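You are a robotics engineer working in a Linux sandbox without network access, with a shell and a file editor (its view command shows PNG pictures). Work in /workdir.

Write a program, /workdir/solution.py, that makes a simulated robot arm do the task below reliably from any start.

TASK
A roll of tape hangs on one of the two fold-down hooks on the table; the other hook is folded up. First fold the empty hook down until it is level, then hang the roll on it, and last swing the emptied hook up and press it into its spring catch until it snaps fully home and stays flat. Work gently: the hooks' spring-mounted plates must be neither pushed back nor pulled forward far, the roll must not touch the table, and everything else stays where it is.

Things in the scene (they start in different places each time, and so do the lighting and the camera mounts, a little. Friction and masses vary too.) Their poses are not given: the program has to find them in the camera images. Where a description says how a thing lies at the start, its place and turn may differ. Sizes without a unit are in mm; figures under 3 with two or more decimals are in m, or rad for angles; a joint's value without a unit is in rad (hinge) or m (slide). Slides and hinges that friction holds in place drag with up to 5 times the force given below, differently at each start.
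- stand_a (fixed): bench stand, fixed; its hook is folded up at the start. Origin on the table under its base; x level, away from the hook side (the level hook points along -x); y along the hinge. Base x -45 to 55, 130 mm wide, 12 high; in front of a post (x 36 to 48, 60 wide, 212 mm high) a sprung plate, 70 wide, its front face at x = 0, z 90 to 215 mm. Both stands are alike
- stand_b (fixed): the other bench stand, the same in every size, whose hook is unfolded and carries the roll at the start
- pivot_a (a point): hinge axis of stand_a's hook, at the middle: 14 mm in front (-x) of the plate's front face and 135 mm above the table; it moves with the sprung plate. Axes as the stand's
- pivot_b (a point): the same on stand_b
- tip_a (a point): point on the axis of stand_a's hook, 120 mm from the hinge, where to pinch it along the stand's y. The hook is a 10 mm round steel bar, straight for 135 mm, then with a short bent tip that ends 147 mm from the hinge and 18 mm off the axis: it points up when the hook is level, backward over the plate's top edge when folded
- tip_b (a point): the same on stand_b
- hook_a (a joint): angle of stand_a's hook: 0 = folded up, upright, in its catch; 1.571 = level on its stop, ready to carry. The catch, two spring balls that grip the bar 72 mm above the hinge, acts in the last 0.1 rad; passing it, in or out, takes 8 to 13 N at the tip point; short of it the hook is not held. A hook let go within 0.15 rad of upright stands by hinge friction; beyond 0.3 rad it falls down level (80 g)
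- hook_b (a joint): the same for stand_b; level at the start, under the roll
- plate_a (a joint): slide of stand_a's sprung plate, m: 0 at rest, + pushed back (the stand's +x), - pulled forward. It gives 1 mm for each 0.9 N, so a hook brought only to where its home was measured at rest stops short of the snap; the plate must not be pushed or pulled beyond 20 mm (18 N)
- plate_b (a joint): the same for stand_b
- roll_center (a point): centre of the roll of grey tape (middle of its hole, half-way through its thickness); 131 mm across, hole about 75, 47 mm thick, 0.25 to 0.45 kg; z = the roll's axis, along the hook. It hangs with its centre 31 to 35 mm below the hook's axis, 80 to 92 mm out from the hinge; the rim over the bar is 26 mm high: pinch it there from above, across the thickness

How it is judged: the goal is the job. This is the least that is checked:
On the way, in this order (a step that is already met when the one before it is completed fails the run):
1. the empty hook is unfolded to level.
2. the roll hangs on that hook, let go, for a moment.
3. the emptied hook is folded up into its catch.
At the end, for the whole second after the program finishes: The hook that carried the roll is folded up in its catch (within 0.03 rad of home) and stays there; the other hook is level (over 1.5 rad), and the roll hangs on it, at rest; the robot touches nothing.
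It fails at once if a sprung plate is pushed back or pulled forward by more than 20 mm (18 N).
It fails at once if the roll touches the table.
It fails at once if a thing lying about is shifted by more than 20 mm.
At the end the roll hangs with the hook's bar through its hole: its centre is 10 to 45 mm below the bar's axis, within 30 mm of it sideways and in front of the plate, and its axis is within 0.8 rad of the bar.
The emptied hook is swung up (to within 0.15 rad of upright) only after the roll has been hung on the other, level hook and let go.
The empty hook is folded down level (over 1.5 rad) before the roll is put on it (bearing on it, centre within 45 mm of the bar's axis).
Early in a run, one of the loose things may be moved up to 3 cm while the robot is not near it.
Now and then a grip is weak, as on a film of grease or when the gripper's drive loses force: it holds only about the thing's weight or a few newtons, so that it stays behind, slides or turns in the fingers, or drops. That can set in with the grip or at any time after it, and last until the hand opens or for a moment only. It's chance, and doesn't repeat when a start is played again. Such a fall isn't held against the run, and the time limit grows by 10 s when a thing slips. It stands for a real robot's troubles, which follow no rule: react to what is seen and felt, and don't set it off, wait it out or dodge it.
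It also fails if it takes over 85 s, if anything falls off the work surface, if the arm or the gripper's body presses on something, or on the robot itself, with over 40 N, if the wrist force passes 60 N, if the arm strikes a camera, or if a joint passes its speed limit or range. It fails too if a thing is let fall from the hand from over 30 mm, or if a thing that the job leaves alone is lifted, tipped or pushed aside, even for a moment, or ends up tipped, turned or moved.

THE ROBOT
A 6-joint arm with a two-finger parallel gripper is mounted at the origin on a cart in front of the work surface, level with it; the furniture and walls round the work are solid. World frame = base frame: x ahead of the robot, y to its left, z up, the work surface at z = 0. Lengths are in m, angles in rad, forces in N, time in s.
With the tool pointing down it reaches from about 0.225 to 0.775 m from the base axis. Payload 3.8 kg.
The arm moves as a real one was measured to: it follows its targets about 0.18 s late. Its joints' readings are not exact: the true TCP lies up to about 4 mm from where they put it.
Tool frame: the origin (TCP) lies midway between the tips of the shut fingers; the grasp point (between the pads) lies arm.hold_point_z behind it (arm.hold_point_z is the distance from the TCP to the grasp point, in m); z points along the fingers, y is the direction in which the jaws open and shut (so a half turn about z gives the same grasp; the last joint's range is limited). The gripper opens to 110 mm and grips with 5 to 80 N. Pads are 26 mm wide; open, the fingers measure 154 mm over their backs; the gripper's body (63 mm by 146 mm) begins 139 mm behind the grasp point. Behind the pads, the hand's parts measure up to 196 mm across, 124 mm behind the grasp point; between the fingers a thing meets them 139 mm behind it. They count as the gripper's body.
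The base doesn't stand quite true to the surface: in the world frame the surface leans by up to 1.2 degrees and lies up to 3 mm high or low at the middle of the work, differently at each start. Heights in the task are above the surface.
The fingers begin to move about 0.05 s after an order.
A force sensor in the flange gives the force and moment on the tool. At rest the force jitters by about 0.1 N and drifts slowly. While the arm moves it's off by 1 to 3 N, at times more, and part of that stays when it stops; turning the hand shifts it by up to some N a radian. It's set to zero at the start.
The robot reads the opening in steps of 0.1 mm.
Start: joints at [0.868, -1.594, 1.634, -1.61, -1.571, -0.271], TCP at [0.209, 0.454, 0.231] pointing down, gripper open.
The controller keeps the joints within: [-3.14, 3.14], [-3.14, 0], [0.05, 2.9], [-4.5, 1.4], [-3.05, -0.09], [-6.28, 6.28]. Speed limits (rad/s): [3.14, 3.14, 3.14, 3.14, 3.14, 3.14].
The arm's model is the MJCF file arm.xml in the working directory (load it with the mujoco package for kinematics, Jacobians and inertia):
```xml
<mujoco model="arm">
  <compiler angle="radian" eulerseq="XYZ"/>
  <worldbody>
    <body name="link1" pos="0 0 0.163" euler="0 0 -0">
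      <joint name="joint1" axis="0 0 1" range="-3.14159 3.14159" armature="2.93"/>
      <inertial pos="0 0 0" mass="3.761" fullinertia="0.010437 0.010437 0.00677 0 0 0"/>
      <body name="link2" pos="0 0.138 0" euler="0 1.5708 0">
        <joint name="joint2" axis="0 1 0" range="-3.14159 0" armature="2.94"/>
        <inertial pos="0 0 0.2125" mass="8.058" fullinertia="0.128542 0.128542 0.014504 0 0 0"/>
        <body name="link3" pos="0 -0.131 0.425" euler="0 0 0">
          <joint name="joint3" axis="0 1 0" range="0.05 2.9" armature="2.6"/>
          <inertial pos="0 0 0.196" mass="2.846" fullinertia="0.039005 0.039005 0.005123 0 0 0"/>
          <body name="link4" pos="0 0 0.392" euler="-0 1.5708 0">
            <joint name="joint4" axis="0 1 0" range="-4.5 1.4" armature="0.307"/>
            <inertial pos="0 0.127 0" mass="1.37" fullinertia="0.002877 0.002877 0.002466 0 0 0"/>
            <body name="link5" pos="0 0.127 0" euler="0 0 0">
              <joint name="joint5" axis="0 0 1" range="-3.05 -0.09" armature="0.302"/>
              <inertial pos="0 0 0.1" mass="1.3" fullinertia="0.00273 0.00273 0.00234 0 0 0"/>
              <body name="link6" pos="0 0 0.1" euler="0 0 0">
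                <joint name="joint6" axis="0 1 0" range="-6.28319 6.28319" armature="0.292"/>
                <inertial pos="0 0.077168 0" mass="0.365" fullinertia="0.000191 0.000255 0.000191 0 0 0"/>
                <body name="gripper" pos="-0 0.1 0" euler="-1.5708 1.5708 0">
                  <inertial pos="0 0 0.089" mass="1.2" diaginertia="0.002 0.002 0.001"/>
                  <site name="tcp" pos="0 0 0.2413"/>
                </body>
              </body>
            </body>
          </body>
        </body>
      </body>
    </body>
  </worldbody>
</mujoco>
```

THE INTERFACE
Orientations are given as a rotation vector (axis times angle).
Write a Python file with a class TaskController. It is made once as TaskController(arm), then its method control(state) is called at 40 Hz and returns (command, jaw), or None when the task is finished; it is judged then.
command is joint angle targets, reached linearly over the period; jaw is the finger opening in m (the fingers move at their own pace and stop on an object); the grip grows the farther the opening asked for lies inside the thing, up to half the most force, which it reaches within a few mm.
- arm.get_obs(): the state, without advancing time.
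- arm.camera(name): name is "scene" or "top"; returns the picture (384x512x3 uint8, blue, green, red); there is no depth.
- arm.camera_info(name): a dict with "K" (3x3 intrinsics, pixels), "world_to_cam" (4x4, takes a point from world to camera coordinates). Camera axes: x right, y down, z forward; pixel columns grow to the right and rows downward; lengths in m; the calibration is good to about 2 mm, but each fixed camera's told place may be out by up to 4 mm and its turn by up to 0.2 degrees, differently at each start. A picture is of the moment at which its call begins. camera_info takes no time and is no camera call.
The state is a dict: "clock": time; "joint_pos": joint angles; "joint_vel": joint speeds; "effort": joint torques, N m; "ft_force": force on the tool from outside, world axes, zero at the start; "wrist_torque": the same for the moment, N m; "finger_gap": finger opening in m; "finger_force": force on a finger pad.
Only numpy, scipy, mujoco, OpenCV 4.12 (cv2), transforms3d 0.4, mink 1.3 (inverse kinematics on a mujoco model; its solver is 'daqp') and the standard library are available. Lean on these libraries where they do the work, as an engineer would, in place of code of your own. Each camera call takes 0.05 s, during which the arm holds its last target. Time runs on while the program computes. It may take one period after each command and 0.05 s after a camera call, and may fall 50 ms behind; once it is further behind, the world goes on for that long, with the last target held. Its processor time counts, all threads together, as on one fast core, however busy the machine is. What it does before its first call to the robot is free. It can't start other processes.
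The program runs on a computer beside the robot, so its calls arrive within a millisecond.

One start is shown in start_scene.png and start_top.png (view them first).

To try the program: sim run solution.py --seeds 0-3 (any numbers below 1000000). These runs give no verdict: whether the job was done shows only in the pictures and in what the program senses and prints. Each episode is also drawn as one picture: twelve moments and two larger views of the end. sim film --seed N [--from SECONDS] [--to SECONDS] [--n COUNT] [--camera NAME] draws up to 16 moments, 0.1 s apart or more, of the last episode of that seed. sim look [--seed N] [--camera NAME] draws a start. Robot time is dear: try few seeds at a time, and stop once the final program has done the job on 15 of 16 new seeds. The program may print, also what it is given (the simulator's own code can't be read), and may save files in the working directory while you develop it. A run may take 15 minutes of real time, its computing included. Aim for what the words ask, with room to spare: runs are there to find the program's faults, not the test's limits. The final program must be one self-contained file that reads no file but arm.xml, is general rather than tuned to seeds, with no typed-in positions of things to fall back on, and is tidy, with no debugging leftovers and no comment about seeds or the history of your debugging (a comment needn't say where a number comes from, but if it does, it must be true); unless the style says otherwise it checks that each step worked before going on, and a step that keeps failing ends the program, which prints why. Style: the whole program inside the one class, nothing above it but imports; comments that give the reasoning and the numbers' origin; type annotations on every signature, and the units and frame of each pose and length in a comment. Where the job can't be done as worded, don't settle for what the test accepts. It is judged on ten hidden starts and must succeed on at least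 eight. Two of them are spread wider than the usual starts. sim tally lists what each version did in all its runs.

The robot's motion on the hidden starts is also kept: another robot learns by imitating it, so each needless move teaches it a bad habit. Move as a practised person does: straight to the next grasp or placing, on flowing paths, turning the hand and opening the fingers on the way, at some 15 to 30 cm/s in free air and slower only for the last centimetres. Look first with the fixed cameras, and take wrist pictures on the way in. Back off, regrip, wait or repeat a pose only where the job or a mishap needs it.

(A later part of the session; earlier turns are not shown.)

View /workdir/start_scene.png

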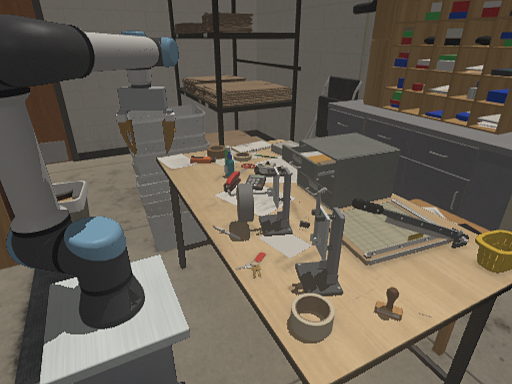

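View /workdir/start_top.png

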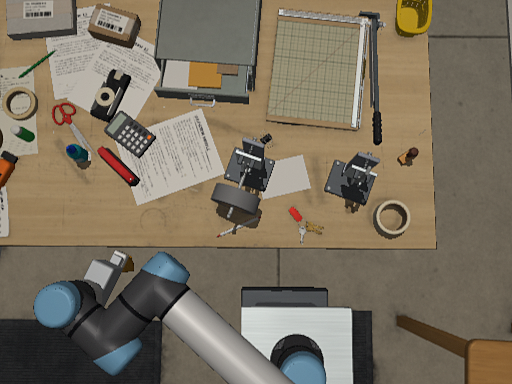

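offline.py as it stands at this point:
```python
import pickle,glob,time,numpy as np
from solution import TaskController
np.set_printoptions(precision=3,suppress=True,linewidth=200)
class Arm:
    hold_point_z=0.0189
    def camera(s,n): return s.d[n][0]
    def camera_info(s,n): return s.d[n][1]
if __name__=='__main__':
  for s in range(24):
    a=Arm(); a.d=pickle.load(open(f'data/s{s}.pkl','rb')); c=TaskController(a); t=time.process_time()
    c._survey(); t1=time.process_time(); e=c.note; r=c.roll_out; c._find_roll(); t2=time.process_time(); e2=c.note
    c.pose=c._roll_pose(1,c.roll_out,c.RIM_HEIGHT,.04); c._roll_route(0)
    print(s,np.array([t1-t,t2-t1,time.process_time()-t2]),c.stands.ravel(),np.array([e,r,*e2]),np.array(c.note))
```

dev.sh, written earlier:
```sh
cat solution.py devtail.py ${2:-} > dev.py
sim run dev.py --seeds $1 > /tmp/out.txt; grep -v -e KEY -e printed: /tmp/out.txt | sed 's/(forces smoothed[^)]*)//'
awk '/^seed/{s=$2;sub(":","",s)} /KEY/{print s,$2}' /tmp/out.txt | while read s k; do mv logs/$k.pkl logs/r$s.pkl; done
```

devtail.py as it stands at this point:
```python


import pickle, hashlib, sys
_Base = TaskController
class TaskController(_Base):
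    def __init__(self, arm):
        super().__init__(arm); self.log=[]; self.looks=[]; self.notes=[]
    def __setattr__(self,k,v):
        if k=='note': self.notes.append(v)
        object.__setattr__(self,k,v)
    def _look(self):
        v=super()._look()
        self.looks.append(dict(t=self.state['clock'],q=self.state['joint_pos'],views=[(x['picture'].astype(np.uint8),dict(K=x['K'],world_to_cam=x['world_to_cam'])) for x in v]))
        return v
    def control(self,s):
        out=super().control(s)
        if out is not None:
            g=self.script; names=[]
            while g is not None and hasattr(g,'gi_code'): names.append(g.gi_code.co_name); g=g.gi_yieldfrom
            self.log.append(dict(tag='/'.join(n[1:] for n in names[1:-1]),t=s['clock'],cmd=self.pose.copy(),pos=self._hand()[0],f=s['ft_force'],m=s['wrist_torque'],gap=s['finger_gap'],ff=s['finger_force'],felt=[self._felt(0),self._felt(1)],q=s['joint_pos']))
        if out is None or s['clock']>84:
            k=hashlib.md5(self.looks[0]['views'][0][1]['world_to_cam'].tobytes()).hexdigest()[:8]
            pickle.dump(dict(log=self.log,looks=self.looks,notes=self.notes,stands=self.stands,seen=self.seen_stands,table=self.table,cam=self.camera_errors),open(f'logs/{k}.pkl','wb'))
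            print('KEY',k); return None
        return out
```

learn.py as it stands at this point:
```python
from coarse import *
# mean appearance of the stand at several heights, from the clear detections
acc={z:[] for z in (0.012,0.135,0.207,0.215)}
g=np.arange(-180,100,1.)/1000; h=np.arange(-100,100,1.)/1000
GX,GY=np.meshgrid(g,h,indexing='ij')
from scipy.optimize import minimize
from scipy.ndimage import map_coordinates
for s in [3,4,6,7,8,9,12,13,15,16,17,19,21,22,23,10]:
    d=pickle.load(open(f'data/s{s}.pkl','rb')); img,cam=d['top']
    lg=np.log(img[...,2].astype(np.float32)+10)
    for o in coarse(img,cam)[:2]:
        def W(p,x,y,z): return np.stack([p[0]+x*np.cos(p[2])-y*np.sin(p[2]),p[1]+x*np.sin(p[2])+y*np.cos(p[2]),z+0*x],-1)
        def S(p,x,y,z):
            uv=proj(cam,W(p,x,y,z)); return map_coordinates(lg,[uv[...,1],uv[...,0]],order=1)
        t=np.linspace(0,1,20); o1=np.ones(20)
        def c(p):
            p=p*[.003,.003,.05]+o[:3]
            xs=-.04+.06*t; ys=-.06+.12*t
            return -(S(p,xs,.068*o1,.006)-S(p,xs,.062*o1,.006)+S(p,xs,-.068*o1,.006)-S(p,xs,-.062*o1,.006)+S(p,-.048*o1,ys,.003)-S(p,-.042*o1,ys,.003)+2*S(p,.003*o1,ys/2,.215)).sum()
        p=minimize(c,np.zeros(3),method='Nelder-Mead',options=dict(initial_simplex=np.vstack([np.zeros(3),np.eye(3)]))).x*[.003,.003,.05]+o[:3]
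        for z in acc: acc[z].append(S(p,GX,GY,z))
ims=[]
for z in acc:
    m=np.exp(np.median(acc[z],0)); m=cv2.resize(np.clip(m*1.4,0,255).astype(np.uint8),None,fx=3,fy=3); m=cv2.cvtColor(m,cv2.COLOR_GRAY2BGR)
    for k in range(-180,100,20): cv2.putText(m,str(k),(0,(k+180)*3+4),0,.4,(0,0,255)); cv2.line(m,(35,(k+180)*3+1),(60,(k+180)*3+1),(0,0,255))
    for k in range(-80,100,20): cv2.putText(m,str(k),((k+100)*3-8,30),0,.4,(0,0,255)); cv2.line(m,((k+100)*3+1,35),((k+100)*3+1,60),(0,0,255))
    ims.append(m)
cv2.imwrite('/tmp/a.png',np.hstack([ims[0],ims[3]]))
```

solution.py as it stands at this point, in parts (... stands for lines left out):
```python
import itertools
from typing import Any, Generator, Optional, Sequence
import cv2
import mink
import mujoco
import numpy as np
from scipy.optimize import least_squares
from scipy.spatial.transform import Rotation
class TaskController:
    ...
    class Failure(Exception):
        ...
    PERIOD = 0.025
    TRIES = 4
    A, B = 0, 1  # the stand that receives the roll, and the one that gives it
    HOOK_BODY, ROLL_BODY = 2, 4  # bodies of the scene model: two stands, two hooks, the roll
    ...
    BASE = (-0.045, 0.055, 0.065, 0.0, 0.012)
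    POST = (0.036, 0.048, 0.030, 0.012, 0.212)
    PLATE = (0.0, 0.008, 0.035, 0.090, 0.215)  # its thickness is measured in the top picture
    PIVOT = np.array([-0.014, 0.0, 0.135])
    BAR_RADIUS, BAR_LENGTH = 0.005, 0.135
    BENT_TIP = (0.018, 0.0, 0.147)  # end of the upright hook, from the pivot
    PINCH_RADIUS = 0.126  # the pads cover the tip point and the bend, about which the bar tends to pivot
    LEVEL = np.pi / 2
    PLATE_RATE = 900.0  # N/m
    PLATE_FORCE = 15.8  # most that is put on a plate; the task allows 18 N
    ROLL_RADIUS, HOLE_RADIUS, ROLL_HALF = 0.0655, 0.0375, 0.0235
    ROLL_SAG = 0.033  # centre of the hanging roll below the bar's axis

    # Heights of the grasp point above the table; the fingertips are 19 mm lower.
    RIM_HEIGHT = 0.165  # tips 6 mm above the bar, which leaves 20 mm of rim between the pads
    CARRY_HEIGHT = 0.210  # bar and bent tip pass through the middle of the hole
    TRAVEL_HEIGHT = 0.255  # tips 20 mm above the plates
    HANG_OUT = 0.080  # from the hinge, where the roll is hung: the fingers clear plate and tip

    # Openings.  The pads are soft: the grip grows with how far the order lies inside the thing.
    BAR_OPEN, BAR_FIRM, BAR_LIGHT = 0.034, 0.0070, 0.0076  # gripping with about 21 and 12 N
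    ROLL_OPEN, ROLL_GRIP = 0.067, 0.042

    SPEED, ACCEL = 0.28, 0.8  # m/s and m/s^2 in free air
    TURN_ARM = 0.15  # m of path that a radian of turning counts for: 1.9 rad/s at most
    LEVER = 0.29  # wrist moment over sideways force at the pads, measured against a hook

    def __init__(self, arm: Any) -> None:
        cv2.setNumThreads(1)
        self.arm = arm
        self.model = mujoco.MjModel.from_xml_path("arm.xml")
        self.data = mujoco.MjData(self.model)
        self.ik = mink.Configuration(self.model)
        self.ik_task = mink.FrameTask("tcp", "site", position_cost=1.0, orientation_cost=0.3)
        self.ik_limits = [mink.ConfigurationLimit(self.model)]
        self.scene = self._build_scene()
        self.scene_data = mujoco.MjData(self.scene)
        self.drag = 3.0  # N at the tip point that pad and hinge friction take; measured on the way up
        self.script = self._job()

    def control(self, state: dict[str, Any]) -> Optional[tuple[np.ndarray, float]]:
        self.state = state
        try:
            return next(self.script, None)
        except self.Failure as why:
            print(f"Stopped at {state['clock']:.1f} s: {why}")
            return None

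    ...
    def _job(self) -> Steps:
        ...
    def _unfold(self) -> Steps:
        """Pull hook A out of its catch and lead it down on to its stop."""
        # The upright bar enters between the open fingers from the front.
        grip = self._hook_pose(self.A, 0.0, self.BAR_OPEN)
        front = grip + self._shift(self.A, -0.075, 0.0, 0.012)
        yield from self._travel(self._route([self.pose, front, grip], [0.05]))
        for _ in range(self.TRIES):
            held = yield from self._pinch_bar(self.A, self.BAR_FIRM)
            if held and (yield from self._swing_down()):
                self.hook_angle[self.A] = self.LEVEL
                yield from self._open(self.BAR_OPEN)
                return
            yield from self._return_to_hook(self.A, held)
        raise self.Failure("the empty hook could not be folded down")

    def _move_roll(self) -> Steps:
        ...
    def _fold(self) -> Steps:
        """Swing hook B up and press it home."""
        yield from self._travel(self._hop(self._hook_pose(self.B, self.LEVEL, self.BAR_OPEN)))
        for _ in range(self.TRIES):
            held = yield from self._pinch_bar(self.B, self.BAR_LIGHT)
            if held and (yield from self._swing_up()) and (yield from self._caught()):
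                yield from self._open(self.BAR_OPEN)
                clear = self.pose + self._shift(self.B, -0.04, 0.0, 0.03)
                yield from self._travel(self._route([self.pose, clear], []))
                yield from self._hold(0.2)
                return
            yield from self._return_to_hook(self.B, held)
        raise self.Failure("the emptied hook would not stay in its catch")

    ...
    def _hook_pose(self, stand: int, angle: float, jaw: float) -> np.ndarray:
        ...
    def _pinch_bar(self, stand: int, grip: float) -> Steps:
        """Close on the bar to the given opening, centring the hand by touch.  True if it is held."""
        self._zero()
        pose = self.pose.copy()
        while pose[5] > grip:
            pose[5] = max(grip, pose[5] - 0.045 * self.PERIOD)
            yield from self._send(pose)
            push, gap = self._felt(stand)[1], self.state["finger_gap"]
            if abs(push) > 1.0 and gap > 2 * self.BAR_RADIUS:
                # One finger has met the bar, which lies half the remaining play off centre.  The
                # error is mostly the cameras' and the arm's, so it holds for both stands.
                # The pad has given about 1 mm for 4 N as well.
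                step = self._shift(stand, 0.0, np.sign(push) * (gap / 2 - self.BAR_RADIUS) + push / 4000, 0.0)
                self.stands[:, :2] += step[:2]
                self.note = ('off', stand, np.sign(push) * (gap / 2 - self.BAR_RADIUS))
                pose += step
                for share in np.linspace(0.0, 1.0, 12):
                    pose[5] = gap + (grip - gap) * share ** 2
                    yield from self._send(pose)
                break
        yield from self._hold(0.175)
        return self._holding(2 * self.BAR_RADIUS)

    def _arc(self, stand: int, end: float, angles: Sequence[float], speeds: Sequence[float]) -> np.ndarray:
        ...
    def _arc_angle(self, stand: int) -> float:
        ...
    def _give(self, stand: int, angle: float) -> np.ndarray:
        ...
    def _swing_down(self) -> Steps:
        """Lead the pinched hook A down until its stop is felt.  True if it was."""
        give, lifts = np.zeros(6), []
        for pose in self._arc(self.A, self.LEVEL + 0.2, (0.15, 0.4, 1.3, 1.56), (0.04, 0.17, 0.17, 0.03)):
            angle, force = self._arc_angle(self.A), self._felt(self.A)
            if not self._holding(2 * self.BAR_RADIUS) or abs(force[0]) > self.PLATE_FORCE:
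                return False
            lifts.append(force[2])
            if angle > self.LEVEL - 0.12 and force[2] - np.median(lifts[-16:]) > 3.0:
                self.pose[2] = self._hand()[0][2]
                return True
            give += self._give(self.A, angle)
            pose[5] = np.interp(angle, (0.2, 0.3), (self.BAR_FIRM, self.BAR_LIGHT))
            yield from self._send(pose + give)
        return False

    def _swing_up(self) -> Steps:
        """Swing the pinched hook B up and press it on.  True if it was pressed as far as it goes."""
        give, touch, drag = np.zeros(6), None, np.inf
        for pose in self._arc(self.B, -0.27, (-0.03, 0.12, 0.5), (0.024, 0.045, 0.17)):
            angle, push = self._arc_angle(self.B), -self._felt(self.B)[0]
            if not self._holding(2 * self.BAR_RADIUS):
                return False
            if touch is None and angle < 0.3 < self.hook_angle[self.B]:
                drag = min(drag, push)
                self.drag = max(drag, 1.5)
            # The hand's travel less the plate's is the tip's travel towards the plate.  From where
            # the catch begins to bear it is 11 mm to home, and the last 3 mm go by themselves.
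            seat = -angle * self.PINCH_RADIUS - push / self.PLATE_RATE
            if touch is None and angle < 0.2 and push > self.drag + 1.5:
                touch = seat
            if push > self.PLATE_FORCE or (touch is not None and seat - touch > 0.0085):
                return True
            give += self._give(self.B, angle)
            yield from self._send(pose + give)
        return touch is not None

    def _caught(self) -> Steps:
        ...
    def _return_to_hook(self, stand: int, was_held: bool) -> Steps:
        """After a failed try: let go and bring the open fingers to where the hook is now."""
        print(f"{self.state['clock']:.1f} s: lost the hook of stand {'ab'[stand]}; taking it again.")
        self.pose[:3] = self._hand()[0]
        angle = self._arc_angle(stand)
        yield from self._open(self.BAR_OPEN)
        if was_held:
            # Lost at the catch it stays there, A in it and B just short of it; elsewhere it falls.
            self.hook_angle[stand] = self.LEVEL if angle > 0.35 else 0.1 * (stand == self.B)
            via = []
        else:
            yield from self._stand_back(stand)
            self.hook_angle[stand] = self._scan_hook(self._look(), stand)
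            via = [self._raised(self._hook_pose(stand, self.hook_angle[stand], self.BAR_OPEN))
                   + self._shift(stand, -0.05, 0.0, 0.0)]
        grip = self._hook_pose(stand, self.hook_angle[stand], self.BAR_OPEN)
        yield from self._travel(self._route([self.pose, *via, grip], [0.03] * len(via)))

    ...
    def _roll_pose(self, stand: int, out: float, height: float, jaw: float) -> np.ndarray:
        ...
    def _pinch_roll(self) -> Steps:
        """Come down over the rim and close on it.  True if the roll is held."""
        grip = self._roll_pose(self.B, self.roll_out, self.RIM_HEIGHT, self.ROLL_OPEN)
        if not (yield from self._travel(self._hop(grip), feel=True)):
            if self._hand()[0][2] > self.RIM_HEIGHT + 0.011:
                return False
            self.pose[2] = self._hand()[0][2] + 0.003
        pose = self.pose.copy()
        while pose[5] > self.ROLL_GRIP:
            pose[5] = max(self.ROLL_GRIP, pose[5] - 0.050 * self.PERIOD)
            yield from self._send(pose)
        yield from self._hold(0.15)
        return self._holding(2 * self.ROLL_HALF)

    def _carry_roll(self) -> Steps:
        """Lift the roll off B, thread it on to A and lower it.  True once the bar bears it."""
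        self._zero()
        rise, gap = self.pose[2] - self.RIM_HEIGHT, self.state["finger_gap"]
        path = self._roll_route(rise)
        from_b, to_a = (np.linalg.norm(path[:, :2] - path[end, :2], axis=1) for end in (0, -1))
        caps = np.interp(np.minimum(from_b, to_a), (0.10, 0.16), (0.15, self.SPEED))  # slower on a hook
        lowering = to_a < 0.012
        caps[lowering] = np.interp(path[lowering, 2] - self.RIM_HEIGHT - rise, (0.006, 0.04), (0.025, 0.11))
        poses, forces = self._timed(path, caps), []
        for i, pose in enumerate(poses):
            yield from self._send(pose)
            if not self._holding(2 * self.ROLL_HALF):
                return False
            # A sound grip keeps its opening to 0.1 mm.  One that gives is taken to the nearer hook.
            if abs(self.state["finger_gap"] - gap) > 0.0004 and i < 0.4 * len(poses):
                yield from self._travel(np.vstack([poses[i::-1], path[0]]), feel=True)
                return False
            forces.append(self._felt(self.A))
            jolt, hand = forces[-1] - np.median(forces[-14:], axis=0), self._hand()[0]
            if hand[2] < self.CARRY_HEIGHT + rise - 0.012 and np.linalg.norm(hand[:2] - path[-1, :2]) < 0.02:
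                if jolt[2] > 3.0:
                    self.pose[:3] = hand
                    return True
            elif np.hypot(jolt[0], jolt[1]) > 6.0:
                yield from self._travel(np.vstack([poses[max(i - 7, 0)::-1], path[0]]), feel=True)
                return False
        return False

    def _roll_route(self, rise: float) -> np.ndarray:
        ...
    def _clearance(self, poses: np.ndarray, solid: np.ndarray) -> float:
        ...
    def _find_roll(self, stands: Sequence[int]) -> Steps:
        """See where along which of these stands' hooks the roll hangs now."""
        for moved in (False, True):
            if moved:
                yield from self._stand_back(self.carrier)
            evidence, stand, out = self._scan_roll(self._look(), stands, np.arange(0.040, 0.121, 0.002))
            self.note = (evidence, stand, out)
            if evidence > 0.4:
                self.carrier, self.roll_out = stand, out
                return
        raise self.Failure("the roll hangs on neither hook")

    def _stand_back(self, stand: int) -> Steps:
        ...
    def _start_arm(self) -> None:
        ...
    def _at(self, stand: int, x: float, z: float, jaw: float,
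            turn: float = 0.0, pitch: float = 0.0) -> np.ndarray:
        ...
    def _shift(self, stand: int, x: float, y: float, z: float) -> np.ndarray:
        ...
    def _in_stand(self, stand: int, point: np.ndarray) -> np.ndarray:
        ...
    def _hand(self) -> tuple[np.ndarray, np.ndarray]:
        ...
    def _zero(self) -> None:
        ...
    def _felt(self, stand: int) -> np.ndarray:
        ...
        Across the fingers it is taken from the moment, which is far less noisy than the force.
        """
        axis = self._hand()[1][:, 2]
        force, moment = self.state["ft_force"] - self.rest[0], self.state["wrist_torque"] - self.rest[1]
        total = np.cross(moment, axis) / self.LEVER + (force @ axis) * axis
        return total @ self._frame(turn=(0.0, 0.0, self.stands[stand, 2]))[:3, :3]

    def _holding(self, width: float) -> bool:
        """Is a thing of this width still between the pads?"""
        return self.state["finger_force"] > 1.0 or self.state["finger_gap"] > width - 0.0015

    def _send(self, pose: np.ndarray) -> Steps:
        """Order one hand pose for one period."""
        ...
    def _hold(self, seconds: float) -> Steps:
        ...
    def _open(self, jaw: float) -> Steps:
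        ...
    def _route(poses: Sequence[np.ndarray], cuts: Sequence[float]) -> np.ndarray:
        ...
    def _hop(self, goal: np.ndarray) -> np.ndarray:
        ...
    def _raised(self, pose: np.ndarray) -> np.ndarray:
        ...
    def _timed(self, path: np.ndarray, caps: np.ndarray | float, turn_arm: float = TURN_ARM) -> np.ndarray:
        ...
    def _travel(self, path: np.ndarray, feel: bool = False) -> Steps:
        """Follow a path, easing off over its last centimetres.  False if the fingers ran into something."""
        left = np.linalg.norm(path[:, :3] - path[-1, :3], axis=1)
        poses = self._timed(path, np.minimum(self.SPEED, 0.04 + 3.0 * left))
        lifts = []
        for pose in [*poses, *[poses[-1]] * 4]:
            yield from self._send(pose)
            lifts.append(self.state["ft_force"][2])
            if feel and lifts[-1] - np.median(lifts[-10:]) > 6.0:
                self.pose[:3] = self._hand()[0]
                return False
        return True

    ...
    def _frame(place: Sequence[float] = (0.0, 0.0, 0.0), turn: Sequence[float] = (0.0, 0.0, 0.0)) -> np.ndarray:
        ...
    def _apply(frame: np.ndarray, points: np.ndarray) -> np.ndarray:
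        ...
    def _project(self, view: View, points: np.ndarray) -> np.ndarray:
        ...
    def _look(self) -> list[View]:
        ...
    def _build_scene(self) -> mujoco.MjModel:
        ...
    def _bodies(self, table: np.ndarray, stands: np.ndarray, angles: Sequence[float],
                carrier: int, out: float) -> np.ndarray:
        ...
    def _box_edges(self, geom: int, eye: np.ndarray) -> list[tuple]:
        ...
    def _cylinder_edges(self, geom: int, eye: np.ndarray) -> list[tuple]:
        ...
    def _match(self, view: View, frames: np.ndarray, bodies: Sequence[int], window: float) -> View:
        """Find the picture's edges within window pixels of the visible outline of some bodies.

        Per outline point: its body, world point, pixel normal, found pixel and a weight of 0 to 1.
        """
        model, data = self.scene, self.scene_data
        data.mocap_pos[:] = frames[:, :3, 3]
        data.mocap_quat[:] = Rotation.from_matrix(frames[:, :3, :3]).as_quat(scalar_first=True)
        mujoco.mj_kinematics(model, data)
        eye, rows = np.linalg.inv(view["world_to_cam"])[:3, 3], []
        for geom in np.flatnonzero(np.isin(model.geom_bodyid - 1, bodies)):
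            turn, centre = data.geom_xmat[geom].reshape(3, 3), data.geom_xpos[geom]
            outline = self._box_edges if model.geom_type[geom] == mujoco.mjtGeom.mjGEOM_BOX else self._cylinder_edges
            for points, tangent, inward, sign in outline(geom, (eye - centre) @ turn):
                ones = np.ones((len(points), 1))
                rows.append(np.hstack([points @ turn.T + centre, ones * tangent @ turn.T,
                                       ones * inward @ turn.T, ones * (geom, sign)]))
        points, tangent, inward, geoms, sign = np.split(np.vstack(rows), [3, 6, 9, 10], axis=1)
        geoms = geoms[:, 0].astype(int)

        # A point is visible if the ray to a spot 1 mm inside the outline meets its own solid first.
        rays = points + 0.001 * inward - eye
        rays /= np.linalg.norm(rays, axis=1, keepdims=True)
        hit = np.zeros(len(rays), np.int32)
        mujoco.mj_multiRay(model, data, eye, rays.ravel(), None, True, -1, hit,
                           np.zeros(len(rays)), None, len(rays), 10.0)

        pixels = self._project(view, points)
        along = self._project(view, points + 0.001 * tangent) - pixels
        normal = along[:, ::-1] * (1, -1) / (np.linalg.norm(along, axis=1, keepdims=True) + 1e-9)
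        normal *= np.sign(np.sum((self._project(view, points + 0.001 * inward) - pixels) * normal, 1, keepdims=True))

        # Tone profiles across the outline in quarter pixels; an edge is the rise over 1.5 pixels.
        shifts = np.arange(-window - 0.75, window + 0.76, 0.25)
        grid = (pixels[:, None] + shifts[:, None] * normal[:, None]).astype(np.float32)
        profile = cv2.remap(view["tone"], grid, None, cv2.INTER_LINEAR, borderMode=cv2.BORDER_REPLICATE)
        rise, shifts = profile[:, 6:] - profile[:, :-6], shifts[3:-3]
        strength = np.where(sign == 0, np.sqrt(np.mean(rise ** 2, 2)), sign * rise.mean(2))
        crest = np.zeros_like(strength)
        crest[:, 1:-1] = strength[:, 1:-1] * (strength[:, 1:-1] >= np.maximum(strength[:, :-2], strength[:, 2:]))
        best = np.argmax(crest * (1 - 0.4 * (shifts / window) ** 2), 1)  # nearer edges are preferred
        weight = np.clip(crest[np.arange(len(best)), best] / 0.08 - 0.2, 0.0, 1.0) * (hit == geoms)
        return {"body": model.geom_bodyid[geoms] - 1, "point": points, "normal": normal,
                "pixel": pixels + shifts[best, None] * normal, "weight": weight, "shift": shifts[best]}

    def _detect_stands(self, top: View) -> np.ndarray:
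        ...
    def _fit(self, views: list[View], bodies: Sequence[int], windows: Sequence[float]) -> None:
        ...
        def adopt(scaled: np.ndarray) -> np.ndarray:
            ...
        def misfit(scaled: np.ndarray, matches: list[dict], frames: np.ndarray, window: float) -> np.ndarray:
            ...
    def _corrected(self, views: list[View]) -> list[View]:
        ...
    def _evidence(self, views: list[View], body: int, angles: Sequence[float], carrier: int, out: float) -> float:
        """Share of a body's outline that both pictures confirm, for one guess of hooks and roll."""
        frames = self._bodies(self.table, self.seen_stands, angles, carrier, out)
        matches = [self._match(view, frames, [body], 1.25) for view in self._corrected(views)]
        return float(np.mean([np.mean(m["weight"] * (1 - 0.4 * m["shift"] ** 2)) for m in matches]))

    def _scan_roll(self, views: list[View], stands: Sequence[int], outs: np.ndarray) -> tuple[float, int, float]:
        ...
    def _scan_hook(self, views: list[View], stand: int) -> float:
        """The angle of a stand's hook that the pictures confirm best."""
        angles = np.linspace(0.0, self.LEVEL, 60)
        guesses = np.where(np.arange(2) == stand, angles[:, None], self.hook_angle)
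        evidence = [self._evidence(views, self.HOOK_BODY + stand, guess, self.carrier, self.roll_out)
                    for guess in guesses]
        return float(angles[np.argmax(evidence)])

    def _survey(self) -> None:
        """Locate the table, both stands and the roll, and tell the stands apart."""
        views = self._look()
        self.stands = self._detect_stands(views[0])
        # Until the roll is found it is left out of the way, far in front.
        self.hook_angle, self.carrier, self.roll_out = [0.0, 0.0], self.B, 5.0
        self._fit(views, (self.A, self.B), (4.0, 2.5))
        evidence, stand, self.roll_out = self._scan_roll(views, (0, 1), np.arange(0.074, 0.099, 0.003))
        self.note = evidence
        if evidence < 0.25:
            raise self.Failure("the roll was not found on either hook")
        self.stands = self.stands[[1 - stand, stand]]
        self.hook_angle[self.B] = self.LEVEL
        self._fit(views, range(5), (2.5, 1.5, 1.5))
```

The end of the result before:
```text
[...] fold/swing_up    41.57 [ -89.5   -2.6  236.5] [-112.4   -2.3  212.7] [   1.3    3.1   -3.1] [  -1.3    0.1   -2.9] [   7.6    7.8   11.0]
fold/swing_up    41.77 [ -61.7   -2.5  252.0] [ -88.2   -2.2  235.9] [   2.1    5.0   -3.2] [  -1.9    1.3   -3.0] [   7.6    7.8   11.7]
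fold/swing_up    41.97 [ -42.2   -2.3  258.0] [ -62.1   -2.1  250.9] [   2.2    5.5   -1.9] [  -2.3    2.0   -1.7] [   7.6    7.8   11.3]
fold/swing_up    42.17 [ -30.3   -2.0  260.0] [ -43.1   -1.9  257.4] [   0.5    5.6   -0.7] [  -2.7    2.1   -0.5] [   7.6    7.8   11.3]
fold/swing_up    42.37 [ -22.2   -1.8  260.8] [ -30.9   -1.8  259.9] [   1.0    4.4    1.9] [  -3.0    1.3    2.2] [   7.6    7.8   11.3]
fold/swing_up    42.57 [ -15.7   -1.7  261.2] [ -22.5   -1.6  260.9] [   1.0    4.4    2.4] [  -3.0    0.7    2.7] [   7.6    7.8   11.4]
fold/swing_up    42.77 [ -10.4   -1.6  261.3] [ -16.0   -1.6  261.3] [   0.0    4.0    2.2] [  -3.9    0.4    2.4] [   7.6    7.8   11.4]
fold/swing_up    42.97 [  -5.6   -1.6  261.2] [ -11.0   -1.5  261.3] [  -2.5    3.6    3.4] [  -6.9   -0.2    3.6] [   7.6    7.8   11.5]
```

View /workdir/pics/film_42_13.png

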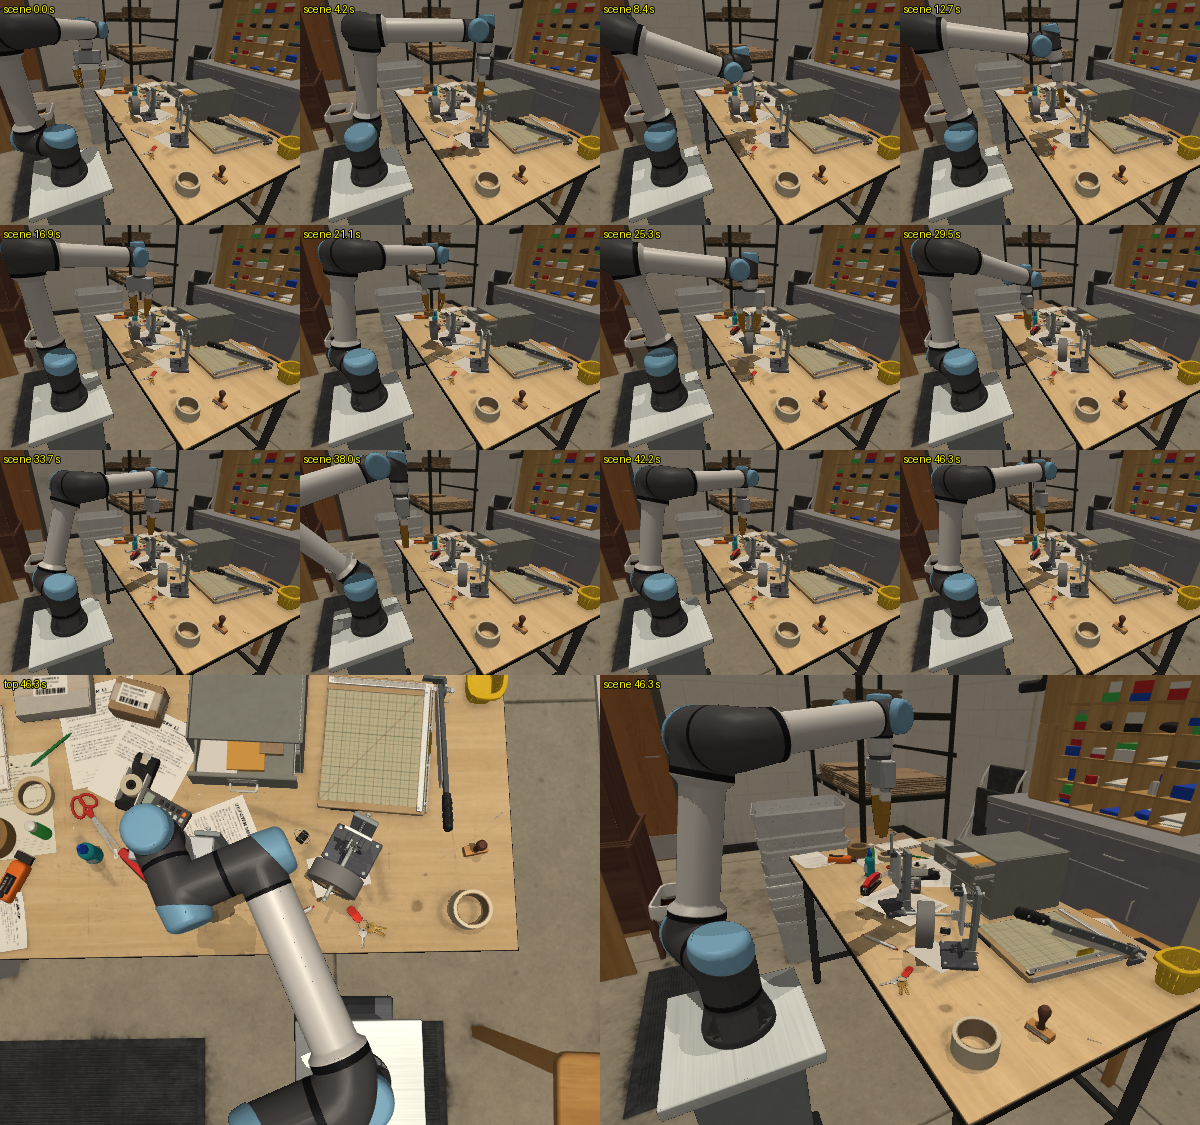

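```bash
cd /workdir; cat > ev.py <<'E'
import pickle,numpy as np,sys
from solution import TaskController
from offline import Arm
np.set_printoptions(precision=2,suppress=True,linewidth=200)
for s in sys.argv[1:]:
    d=pickle.load(open(f'logs/r{s}.pkl','rb')); a=Arm(); c=TaskController(a)
    c.table,c.seen_stands,c.camera_errors=d['table'],d['seen'],d['cam']; c.hook_angle=[c.LEVEL]*2
    for L in d['looks']:
        a.d=dict(zip(('top','scene'),L['views'])); V=c._corrected(c._look())
        outs=np.arange(0.040,0.121,0.002); r=[]
        for st in (1,0):
            E=np.array([[np.mean(m['weight']*(1-.4*m['shift']**2)) for m in [c._match(v,c._bodies(c.table,c.seen_stands,c.hook_angle,st,o),[4],1.25) for v in V]] for o in outs])
            i=E.sum(1).argmax(); far=abs(outs-outs[i])>0.008
            r.append(f"{outs[i]:.3f} {E[i]} 2nd {E.mean(1)[far].max():.2f}")
        c.carrier,c.roll_out=1,0.086
        print(s,round(L['t'],1),'B',r[0],'| A',r[1],'| hooks',round(c._scan_hook(c._look(),0),2),round(c._scan_hook(c._look(),1),2))
E
OMP_NUM_THREADS=1 python ev.py 0 1 2 3 4 5 6 7 8 9 10 11 12 13
```

```text
0 0.0 B 0.084 [0.9  0.77] 2nd 0.56 | A 0.070 [0.36 0.32] 2nd 0.34 | hooks 0.0 0.11
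0 6.1 B 0.084 [0.9  0.76] 2nd 0.56 | A 0.074 [0.61 0.33] 2nd 0.34 | hooks 1.54 0.11
1 0.0 B 0.090 [0.91 0.91] 2nd 0.49 | A 0.054 [0.27 0.29] 2nd 0.20 | hooks 0.0 0.43
1 7.2 B 0.090 [0.92 0.76] 2nd 0.43 | A 0.054 [0.27 0.34] 2nd 0.23 | hooks 1.57 0.08
2 0.0 B 0.086 [0.88 0.92] 2nd 0.48 | A 0.068 [0.47 0.2 ] 2nd 0.23 | hooks 0.0 0.19
2 6.5 B 0.086 [0.88 0.91] 2nd 0.47 | A 0.068 [0.44 0.22] 2nd 0.31 | hooks 1.57 0.21
3 0.0 B 0.090 [0.89 0.79] 2nd 0.50 | A 0.048 [0.19 0.36] 2nd 0.23 | hooks 0.0 0.05
3 7.0 B 0.090 [0.88 0.55] 2nd 0.44 | A 0.098 [0.37 0.29] 2nd 0.31 | hooks 1.57 0.05
4 0.0 B 0.086 [0.86 0.91] 2nd 0.49 | A 0.040 [0.41 0.54] 2nd 0.42 | hooks 0.0 0.11
4 6.4 B 0.086 [0.86 0.92] 2nd 0.49 | A 0.040 [0.42 0.52] 2nd 0.46 | hooks 1.52 0.27
5 0.0 B 0.082 [0.9  0.84] 2nd 0.50 | A 0.084 [0.35 0.14] 2nd 0.22 | hooks 0.0 0.45
5 7.3 B 0.084 [0.87 0.82] 2nd 0.42 | A 0.084 [0.41 0.36] 2nd 0.34 | hooks 0.27 0.16
6 0.0 B 0.090 [0.89 0.88] 2nd 0.43 | A 0.074 [0.22 0.16] 2nd 0.16 | hooks 0.0 0.11
6 6.0 B 0.090 [0.9  0.89] 2nd 0.44 | A 0.080 [0.49 0.27] 2nd 0.35 | hooks 0.21 0.08
7 0.0 B 0.088 [0.9  0.82] 2nd 0.57 | A 0.074 [0.33 0.28] 2nd 0.25 | hooks 0.0 0.53
7 7.2 B 0.088 [0.92 0.6 ] 2nd 0.48 | A 0.080 [0.46 0.28] 2nd 0.35 | hooks 1.57 0.13
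8 0.0 B 0.088 [0.87 0.85] 2nd 0.49 | A 0.044 [0.17 0.35] 2nd 0.24 | hooks 0.0 0.11
8 6.1 B 0.088 [0.89 0.84] 2nd 0.50 | A 0.092 [0.37 0.29] 2nd 0.31 | hooks 0.19 0.11
9 0.0 B 0.088 [0.91 0.89] 2nd 0.63 | A 0.078 [0.28 0.38] 2nd 0.27 | hooks 0.11 0.53
9 6.9 B 0.088 [0.91 0.75] 2nd 0.57 | A 0.078 [0.46 0.34] 2nd 0.39 | hooks 0.11 0.8
10 0.0 B 0.084 [0.86 0.78] 2nd 0.49 | A 0.066 [0.37 0.24] 2nd 0.29 | hooks 0.0 0.08
10 6.2 B 0.084 [0.88 0.77] 2nd 0.49 | A 0.064 [0.5  0.19] 2nd 0.34 | hooks 1.54 0.08
11 0.0 B 0.086 [0.89 0.8 ] 2nd 0.60 | A 0.046 [0.24 0.57] 2nd 0.36 | hooks 0.0 0.11
11 6.5 B 0.086 [0.88 0.79] 2nd 0.59 | A 0.094 [0.41 0.39] 2nd 0.39 | hooks 1.54 0.11
12 0.0 B 0.084 [0.88 0.93] 2nd 0.57 | A 0.054 [0.21 0.17] 2nd 0.17 | hooks 0.0 0.05
12 11.4 B 0.084 [0.88 0.92] 2nd 0.57 | A 0.054 [0.21 0.17] 2nd 0.17 | hooks 0.0 0.05
12 16.3 B 0.084 [0.88 0.93] 2nd 0.59 | A 0.088 [0.27 0.45] 2nd 0.36 | hooks 0.0 0.11
12 21.7 B 0.082 [0.3  0.89] 2nd 0.47 | A 0.076 [0.2  0.32] 2nd 0.25 | hooks 1.57 0.03
13 0.0 B 0.084 [0.84 0.89] 2nd 0.55 | A 0.078 [0.37 0.12] 2nd 0.23 | hooks 0.0 0.08
13 10.8 B 0.084 [0.85 0.9 ] 2nd 0.55 | A 0.040 [0.26 0.29] 2nd 0.25 | hooks 0.72 0.08
13 15.2 B 0.084 [0.85 0.89] 2nd 0.56 | A 0.080 [0.52 0.12] 2nd 0.29 | hooks 1.57 0.53
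13 20.6 B 0.080 [0.19 0.63] 2nd 0.37 | A 0.040 [0.24 0.26] 2nd 0.24 | hooks 1.57 0.64
13 37.6 B 0.072 [0.31 0.3 ] 2nd 0.27 | A 0.080 [0.86 0.91] 2nd 0.46 | hooks 0.05 0.08
```

```bash
cd /workdir; python - <<'E'
s=open('solution.py').read()
def rep(a,b,n=1):
    global s
    assert s.count(a)>=1,a
    s=s.replace(a,b)
rep("        self.state = state\n","        self.state = state\n        if state[\"finger_force\"] > 0.1:\n            self.last_grip = state[\"clock\"]\n")
rep("        self.script = self._job()","        self.last_grip = -np.inf  # when a pad last bore on something\n        self.script = self._job()")
a=s.index('    def _holding'); b=s.index('    def _send')
s=s[:a]+'''    def _holding(self) -> bool:
        """Is something between the pads?  One or two readings of nothing may be a bounce."""
        return self.state["clock"] - self.last_grip < 2.5 * self.PERIOD

'''+s[b:]
rep("self._holding(2 * self.BAR_RADIUS)","self._holding()"); rep("self._holding(2 * self.ROLL_HALF)","self._holding()")
rep("0.034, 0.0070","0.030, 0.0070"); rep("0.067, 0.042","0.067, 0.040"); rep("TRIES = 4","TRIES = 5")
rep("rise, gap = self.pose[2] - self.RIM_HEIGHT, self.state[\"finger_gap\"]","rise = self.pose[2] - self.RIM_HEIGHT")
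rep('''            # A sound grip keeps its opening to 0.1 mm.  One that gives is taken to the nearer hook.
            if abs(self.state["finger_gap"] - gap) > 0.0004 and i < 0.4 * len(poses):''','''            # A sound grip has 40 N.  When it gives, the roll is taken to the nearer hook.
            if self.state["finger_force"] < 20.0 and i < 0.4 * len(poses):''')
rep("hand[2] < self.CARRY_HEIGHT + rise - 0.012 and","hand[2] < self.RIM_HEIGHT + rise + 0.026 and")
rep("if jolt[2] > 3.0:","if jolt[2] > 5.0:"); rep("np.median(lifts[-16:]) > 3.0","np.median(lifts[-16:]) > 4.5")
rep("self.drag = max(drag, 1.5)","self.drag = max(drag, self.LEAST_DRAG)")
rep("        self.drag = 3.0  # N at the tip point that pad and hinge friction take; measured on the way up\n","        self.drag = self.LEAST_DRAG\n        self.missed = ([], [])  # per stand, the angles at which the fingers found no hook\n")
rep("    ROLL_RADIUS, HOLE","    LEAST_DRAG = 3.0  # allowance for the friction of pads and hinge when a pinched hook swings\n    ROLL_RADIUS, HOLE")
rep("if feel and lifts[-1]","if feel and self._hand()[0][2] < self.CARRY_HEIGHT and lifts[-1]")
rep("if evidence > 0.4:","if evidence > self.SEEN:"); rep("if evidence < 0.25:","if evidence < self.SEEN:")
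rep("    SPEED, ACCEL","    SEEN = 0.55  # share of the roll's outline to be confirmed; an empty hook reaches 0.5\n    SPEED, ACCEL")
rep('''"weight": weight, "shift": shifts[best]}''','''"shift": shifts[best], "weight": weight,
                "visible": hit == geoms}''')
rep('''        return float(np.mean([np.mean(m["weight"] * (1 - 0.4 * m["shift"] ** 2)) for m in matches]))''','''        confirmed = sum(m["weight"] @ (1 - 0.4 * m["shift"] ** 2) for m in matches)
        return float(confirmed / (sum(m["visible"].sum() for m in matches) + 5))  # a few points prove little''')
rep('''            yield from self._stand_back(stand)
            self.hook_angle''','''            self.missed[stand].append(self.hook_angle[stand])
            yield from self._stand_back(stand)
            self.hook_angle''')
rep('''        angles = np.linspace(0.0, self.LEVEL, 60)
''','''        angles = np.linspace(0.0, self.LEVEL, 60)
        angles = angles[np.all(abs(angles[:, None] - self.missed[stand][-2:]) > 0.08, axis=1)]
''')
rep('''                self.hook_angle[self.A] = self.LEVEL
''','''                self.hook_angle[self.A] = self.LEVEL
                # The hand has yielded sideways to the bar, so it knows best where to hang the roll.
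                aside = self._in_stand(self.A, self._hand()[0])[1]
                self.stands[self.A, :2] += self._shift(self.A, 0.0, aside, 0.0)[:2]
''')
rep("                yield from self._hold(0.2)\n                return\n","                return\n")
open('solution.py','w').write(s)
t=open('devtail.py').read()
t=t.replace("        if out is None or s['clock']>84:\n","        if out is None or s['clock']>84:\n            for _ in range(4): self._look()\n")
open('devtail.py','w').write(t)
E
cat > endcheck.py <<'E'
import pickle,numpy as np,sys,cv2
from solution import TaskController
from offline import Arm
np.set_printoptions(precision=2,suppress=True,linewidth=200)
tiles=[]
for s in sys.argv[1:]:
    d=pickle.load(open(f'logs/r{s}.pkl','rb')); a=Arm(); c=TaskController(a)
    c.table,c.seen_stands,c.camera_errors=d['table'],d['seen'],d['cam']; c.hook_angle=[c.LEVEL,0]
    sh=[]
    for L in d['looks'][-4:]:
        a.d=dict(zip(('top','scene'),L['views'])); V0=c._look(); V=c._corrected(V0)
        if not sh: ev,_,out=c._scan_roll(V0,[0],np.arange(0.04,0.121,0.001))
        F=c._bodies(c.table,c.seen_stands,c.hook_angle,0,out); A=[];b=[]
        for v in V:
            m=c._match(v,F,[4],2.0); J=np.sum((c._project(v,m['point']+F[0][:3,1]*.001)-c._project(v,m['point']))*m['normal'],1)
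            A.append(J*m['weight']); b.append(m['shift']*m['weight'])
        A=np.concatenate(A);b=np.concatenate(b); sh.append(A@b/(A@A))
    an=np.arange(-0.06,0.2,0.01); E=[c._evidence(V0,3,[c.LEVEL,x],0,out) for x in an]
    print(s,f'roll ev {ev:.2f} out {out*1000:.0f} sideways mm',np.array(sh),f'hookB {an[np.argmax(E)]:.2f} ({max(E):.2f})')
    row=[]
    for k,p in ((0,(-0.06,0,0.12)),(1,(-0.01,0,0.19))):
        u,v=c._project(V[1],c._apply(F[k],np.array(p))); im=cv2.resize(cv2.getRectSubPix(L['views'][1][0],(84,84),(float(u),float(v))),None,fx=3,fy=3,interpolation=cv2.INTER_CUBIC)
        if k:
            for z in (0.06,0.1,0.135):
                q=(c._project(V[1],c._apply(F[3],np.array([0,0,z])))-(u,v))*3+125.5; cv2.circle(im,(int(q[0]),int(q[1])),1,(0,255,0),-1)
        cv2.putText(im,s,(3,14),0,.5,(0,0,255)); row.append(im)
    tiles.append(np.hstack(row))
while len(tiles)%3: tiles.append(tiles[0]*0)
cv2.imwrite('/tmp/a.png',np.vstack([np.hstack(tiles[i:i+3]) for i in range(0,len(tiles),3)]))
E
sed "s/    RULES=.*/    RULES=[('carry_roll',80,0.050)]/" inj1.py > inj3.py
bash dev.sh 14-16; bash dev.sh 17 inj3.py; python summ.py 14 15 16; python endcheck.py 14 15 16
```

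```text
seed 14: ran (25.3 s, 0.57 s of it while the program computed)
  peaks : {'wrist_N': 12.99, 'joint_speed': 0.49}
    Done at 23.6 s.
seed 15: ran (23.24 s, 0.59 s of it while the program computed)
  peaks : {'wrist_N': 12.12, 'joint_speed': 0.57}
    Done at 21.5 s.
seed 16: ran (24.62 s, 0.59 s of it while the program computed)
  peaks : {'wrist_N': 11.08, 'joint_speed': 0.42}
    Done at 22.9 s.
seed 14 drawn, picture: /workdir/pics/film_45_14.png
seed 15 drawn, picture: /workdir/pics/film_45_15.png
seed 16 drawn, picture: /workdir/pics/film_45_16.png
3 run
seed 17: ran (16.99 s, 0.69 s of it while the program computed)
  peaks : {'wrist_N': 8.82, 'joint_speed': 0.63}
    inject carry_roll 12.3
    12.5 s: the roll is not in hand; looking for it.
    Stopped at 15.1 s: the roll hangs on neither hook
seed 17 drawn, picture: /workdir/pics/film_46_17.png
1 run
14: T=23.6 off[(0, -2.4), (1, -1.2)] pull 6.0 at -8.6 lat 1.8 stopz 132.8 | pickz 164.9 hor 3.6 putz 166.6 | drag 2.6 ff 11 push 13.7 umax 16.6 home 6.7 tug 5.0 [(0.792, 1.0, 0.086)]
15: T=21.5 off[] pull 6.2 at -9.3 lat 4.1 stopz 131.5 | pickz 165.1 hor 1.7 putz 166.6 | drag 3.5 ff 11 push 12.2 umax 19.0 home 9.7 tug 4.6 [(0.868, 1.0, 0.084)]
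16: T=22.9 off[] pull 6.1 at -8.6 lat 5.1 stopz 131.5 | pickz 165.0 hor 2.0 putz 165.7 | drag 2.2 ff 11 push 12.0 umax 13.6 home 4.3 tug 4.6 [(0.856, 1.0, 0.086)]
14 roll ev 0.69 out 79 sideways mm [2.19 2.13 2.23 2.26] hookB -0.02 (0.42)
15 roll ev 0.86 out 79 sideways mm [0.06 0.09 0.05 0.13] hookB -0.02 (0.39)
16 roll ev 0.87 out 80 sideways mm [-1.18 -1.17 -1.22 -1.14] hookB 0.01 (0.42)
```

View /tmp/a.png

View /workdir/pics/film_46_17.png

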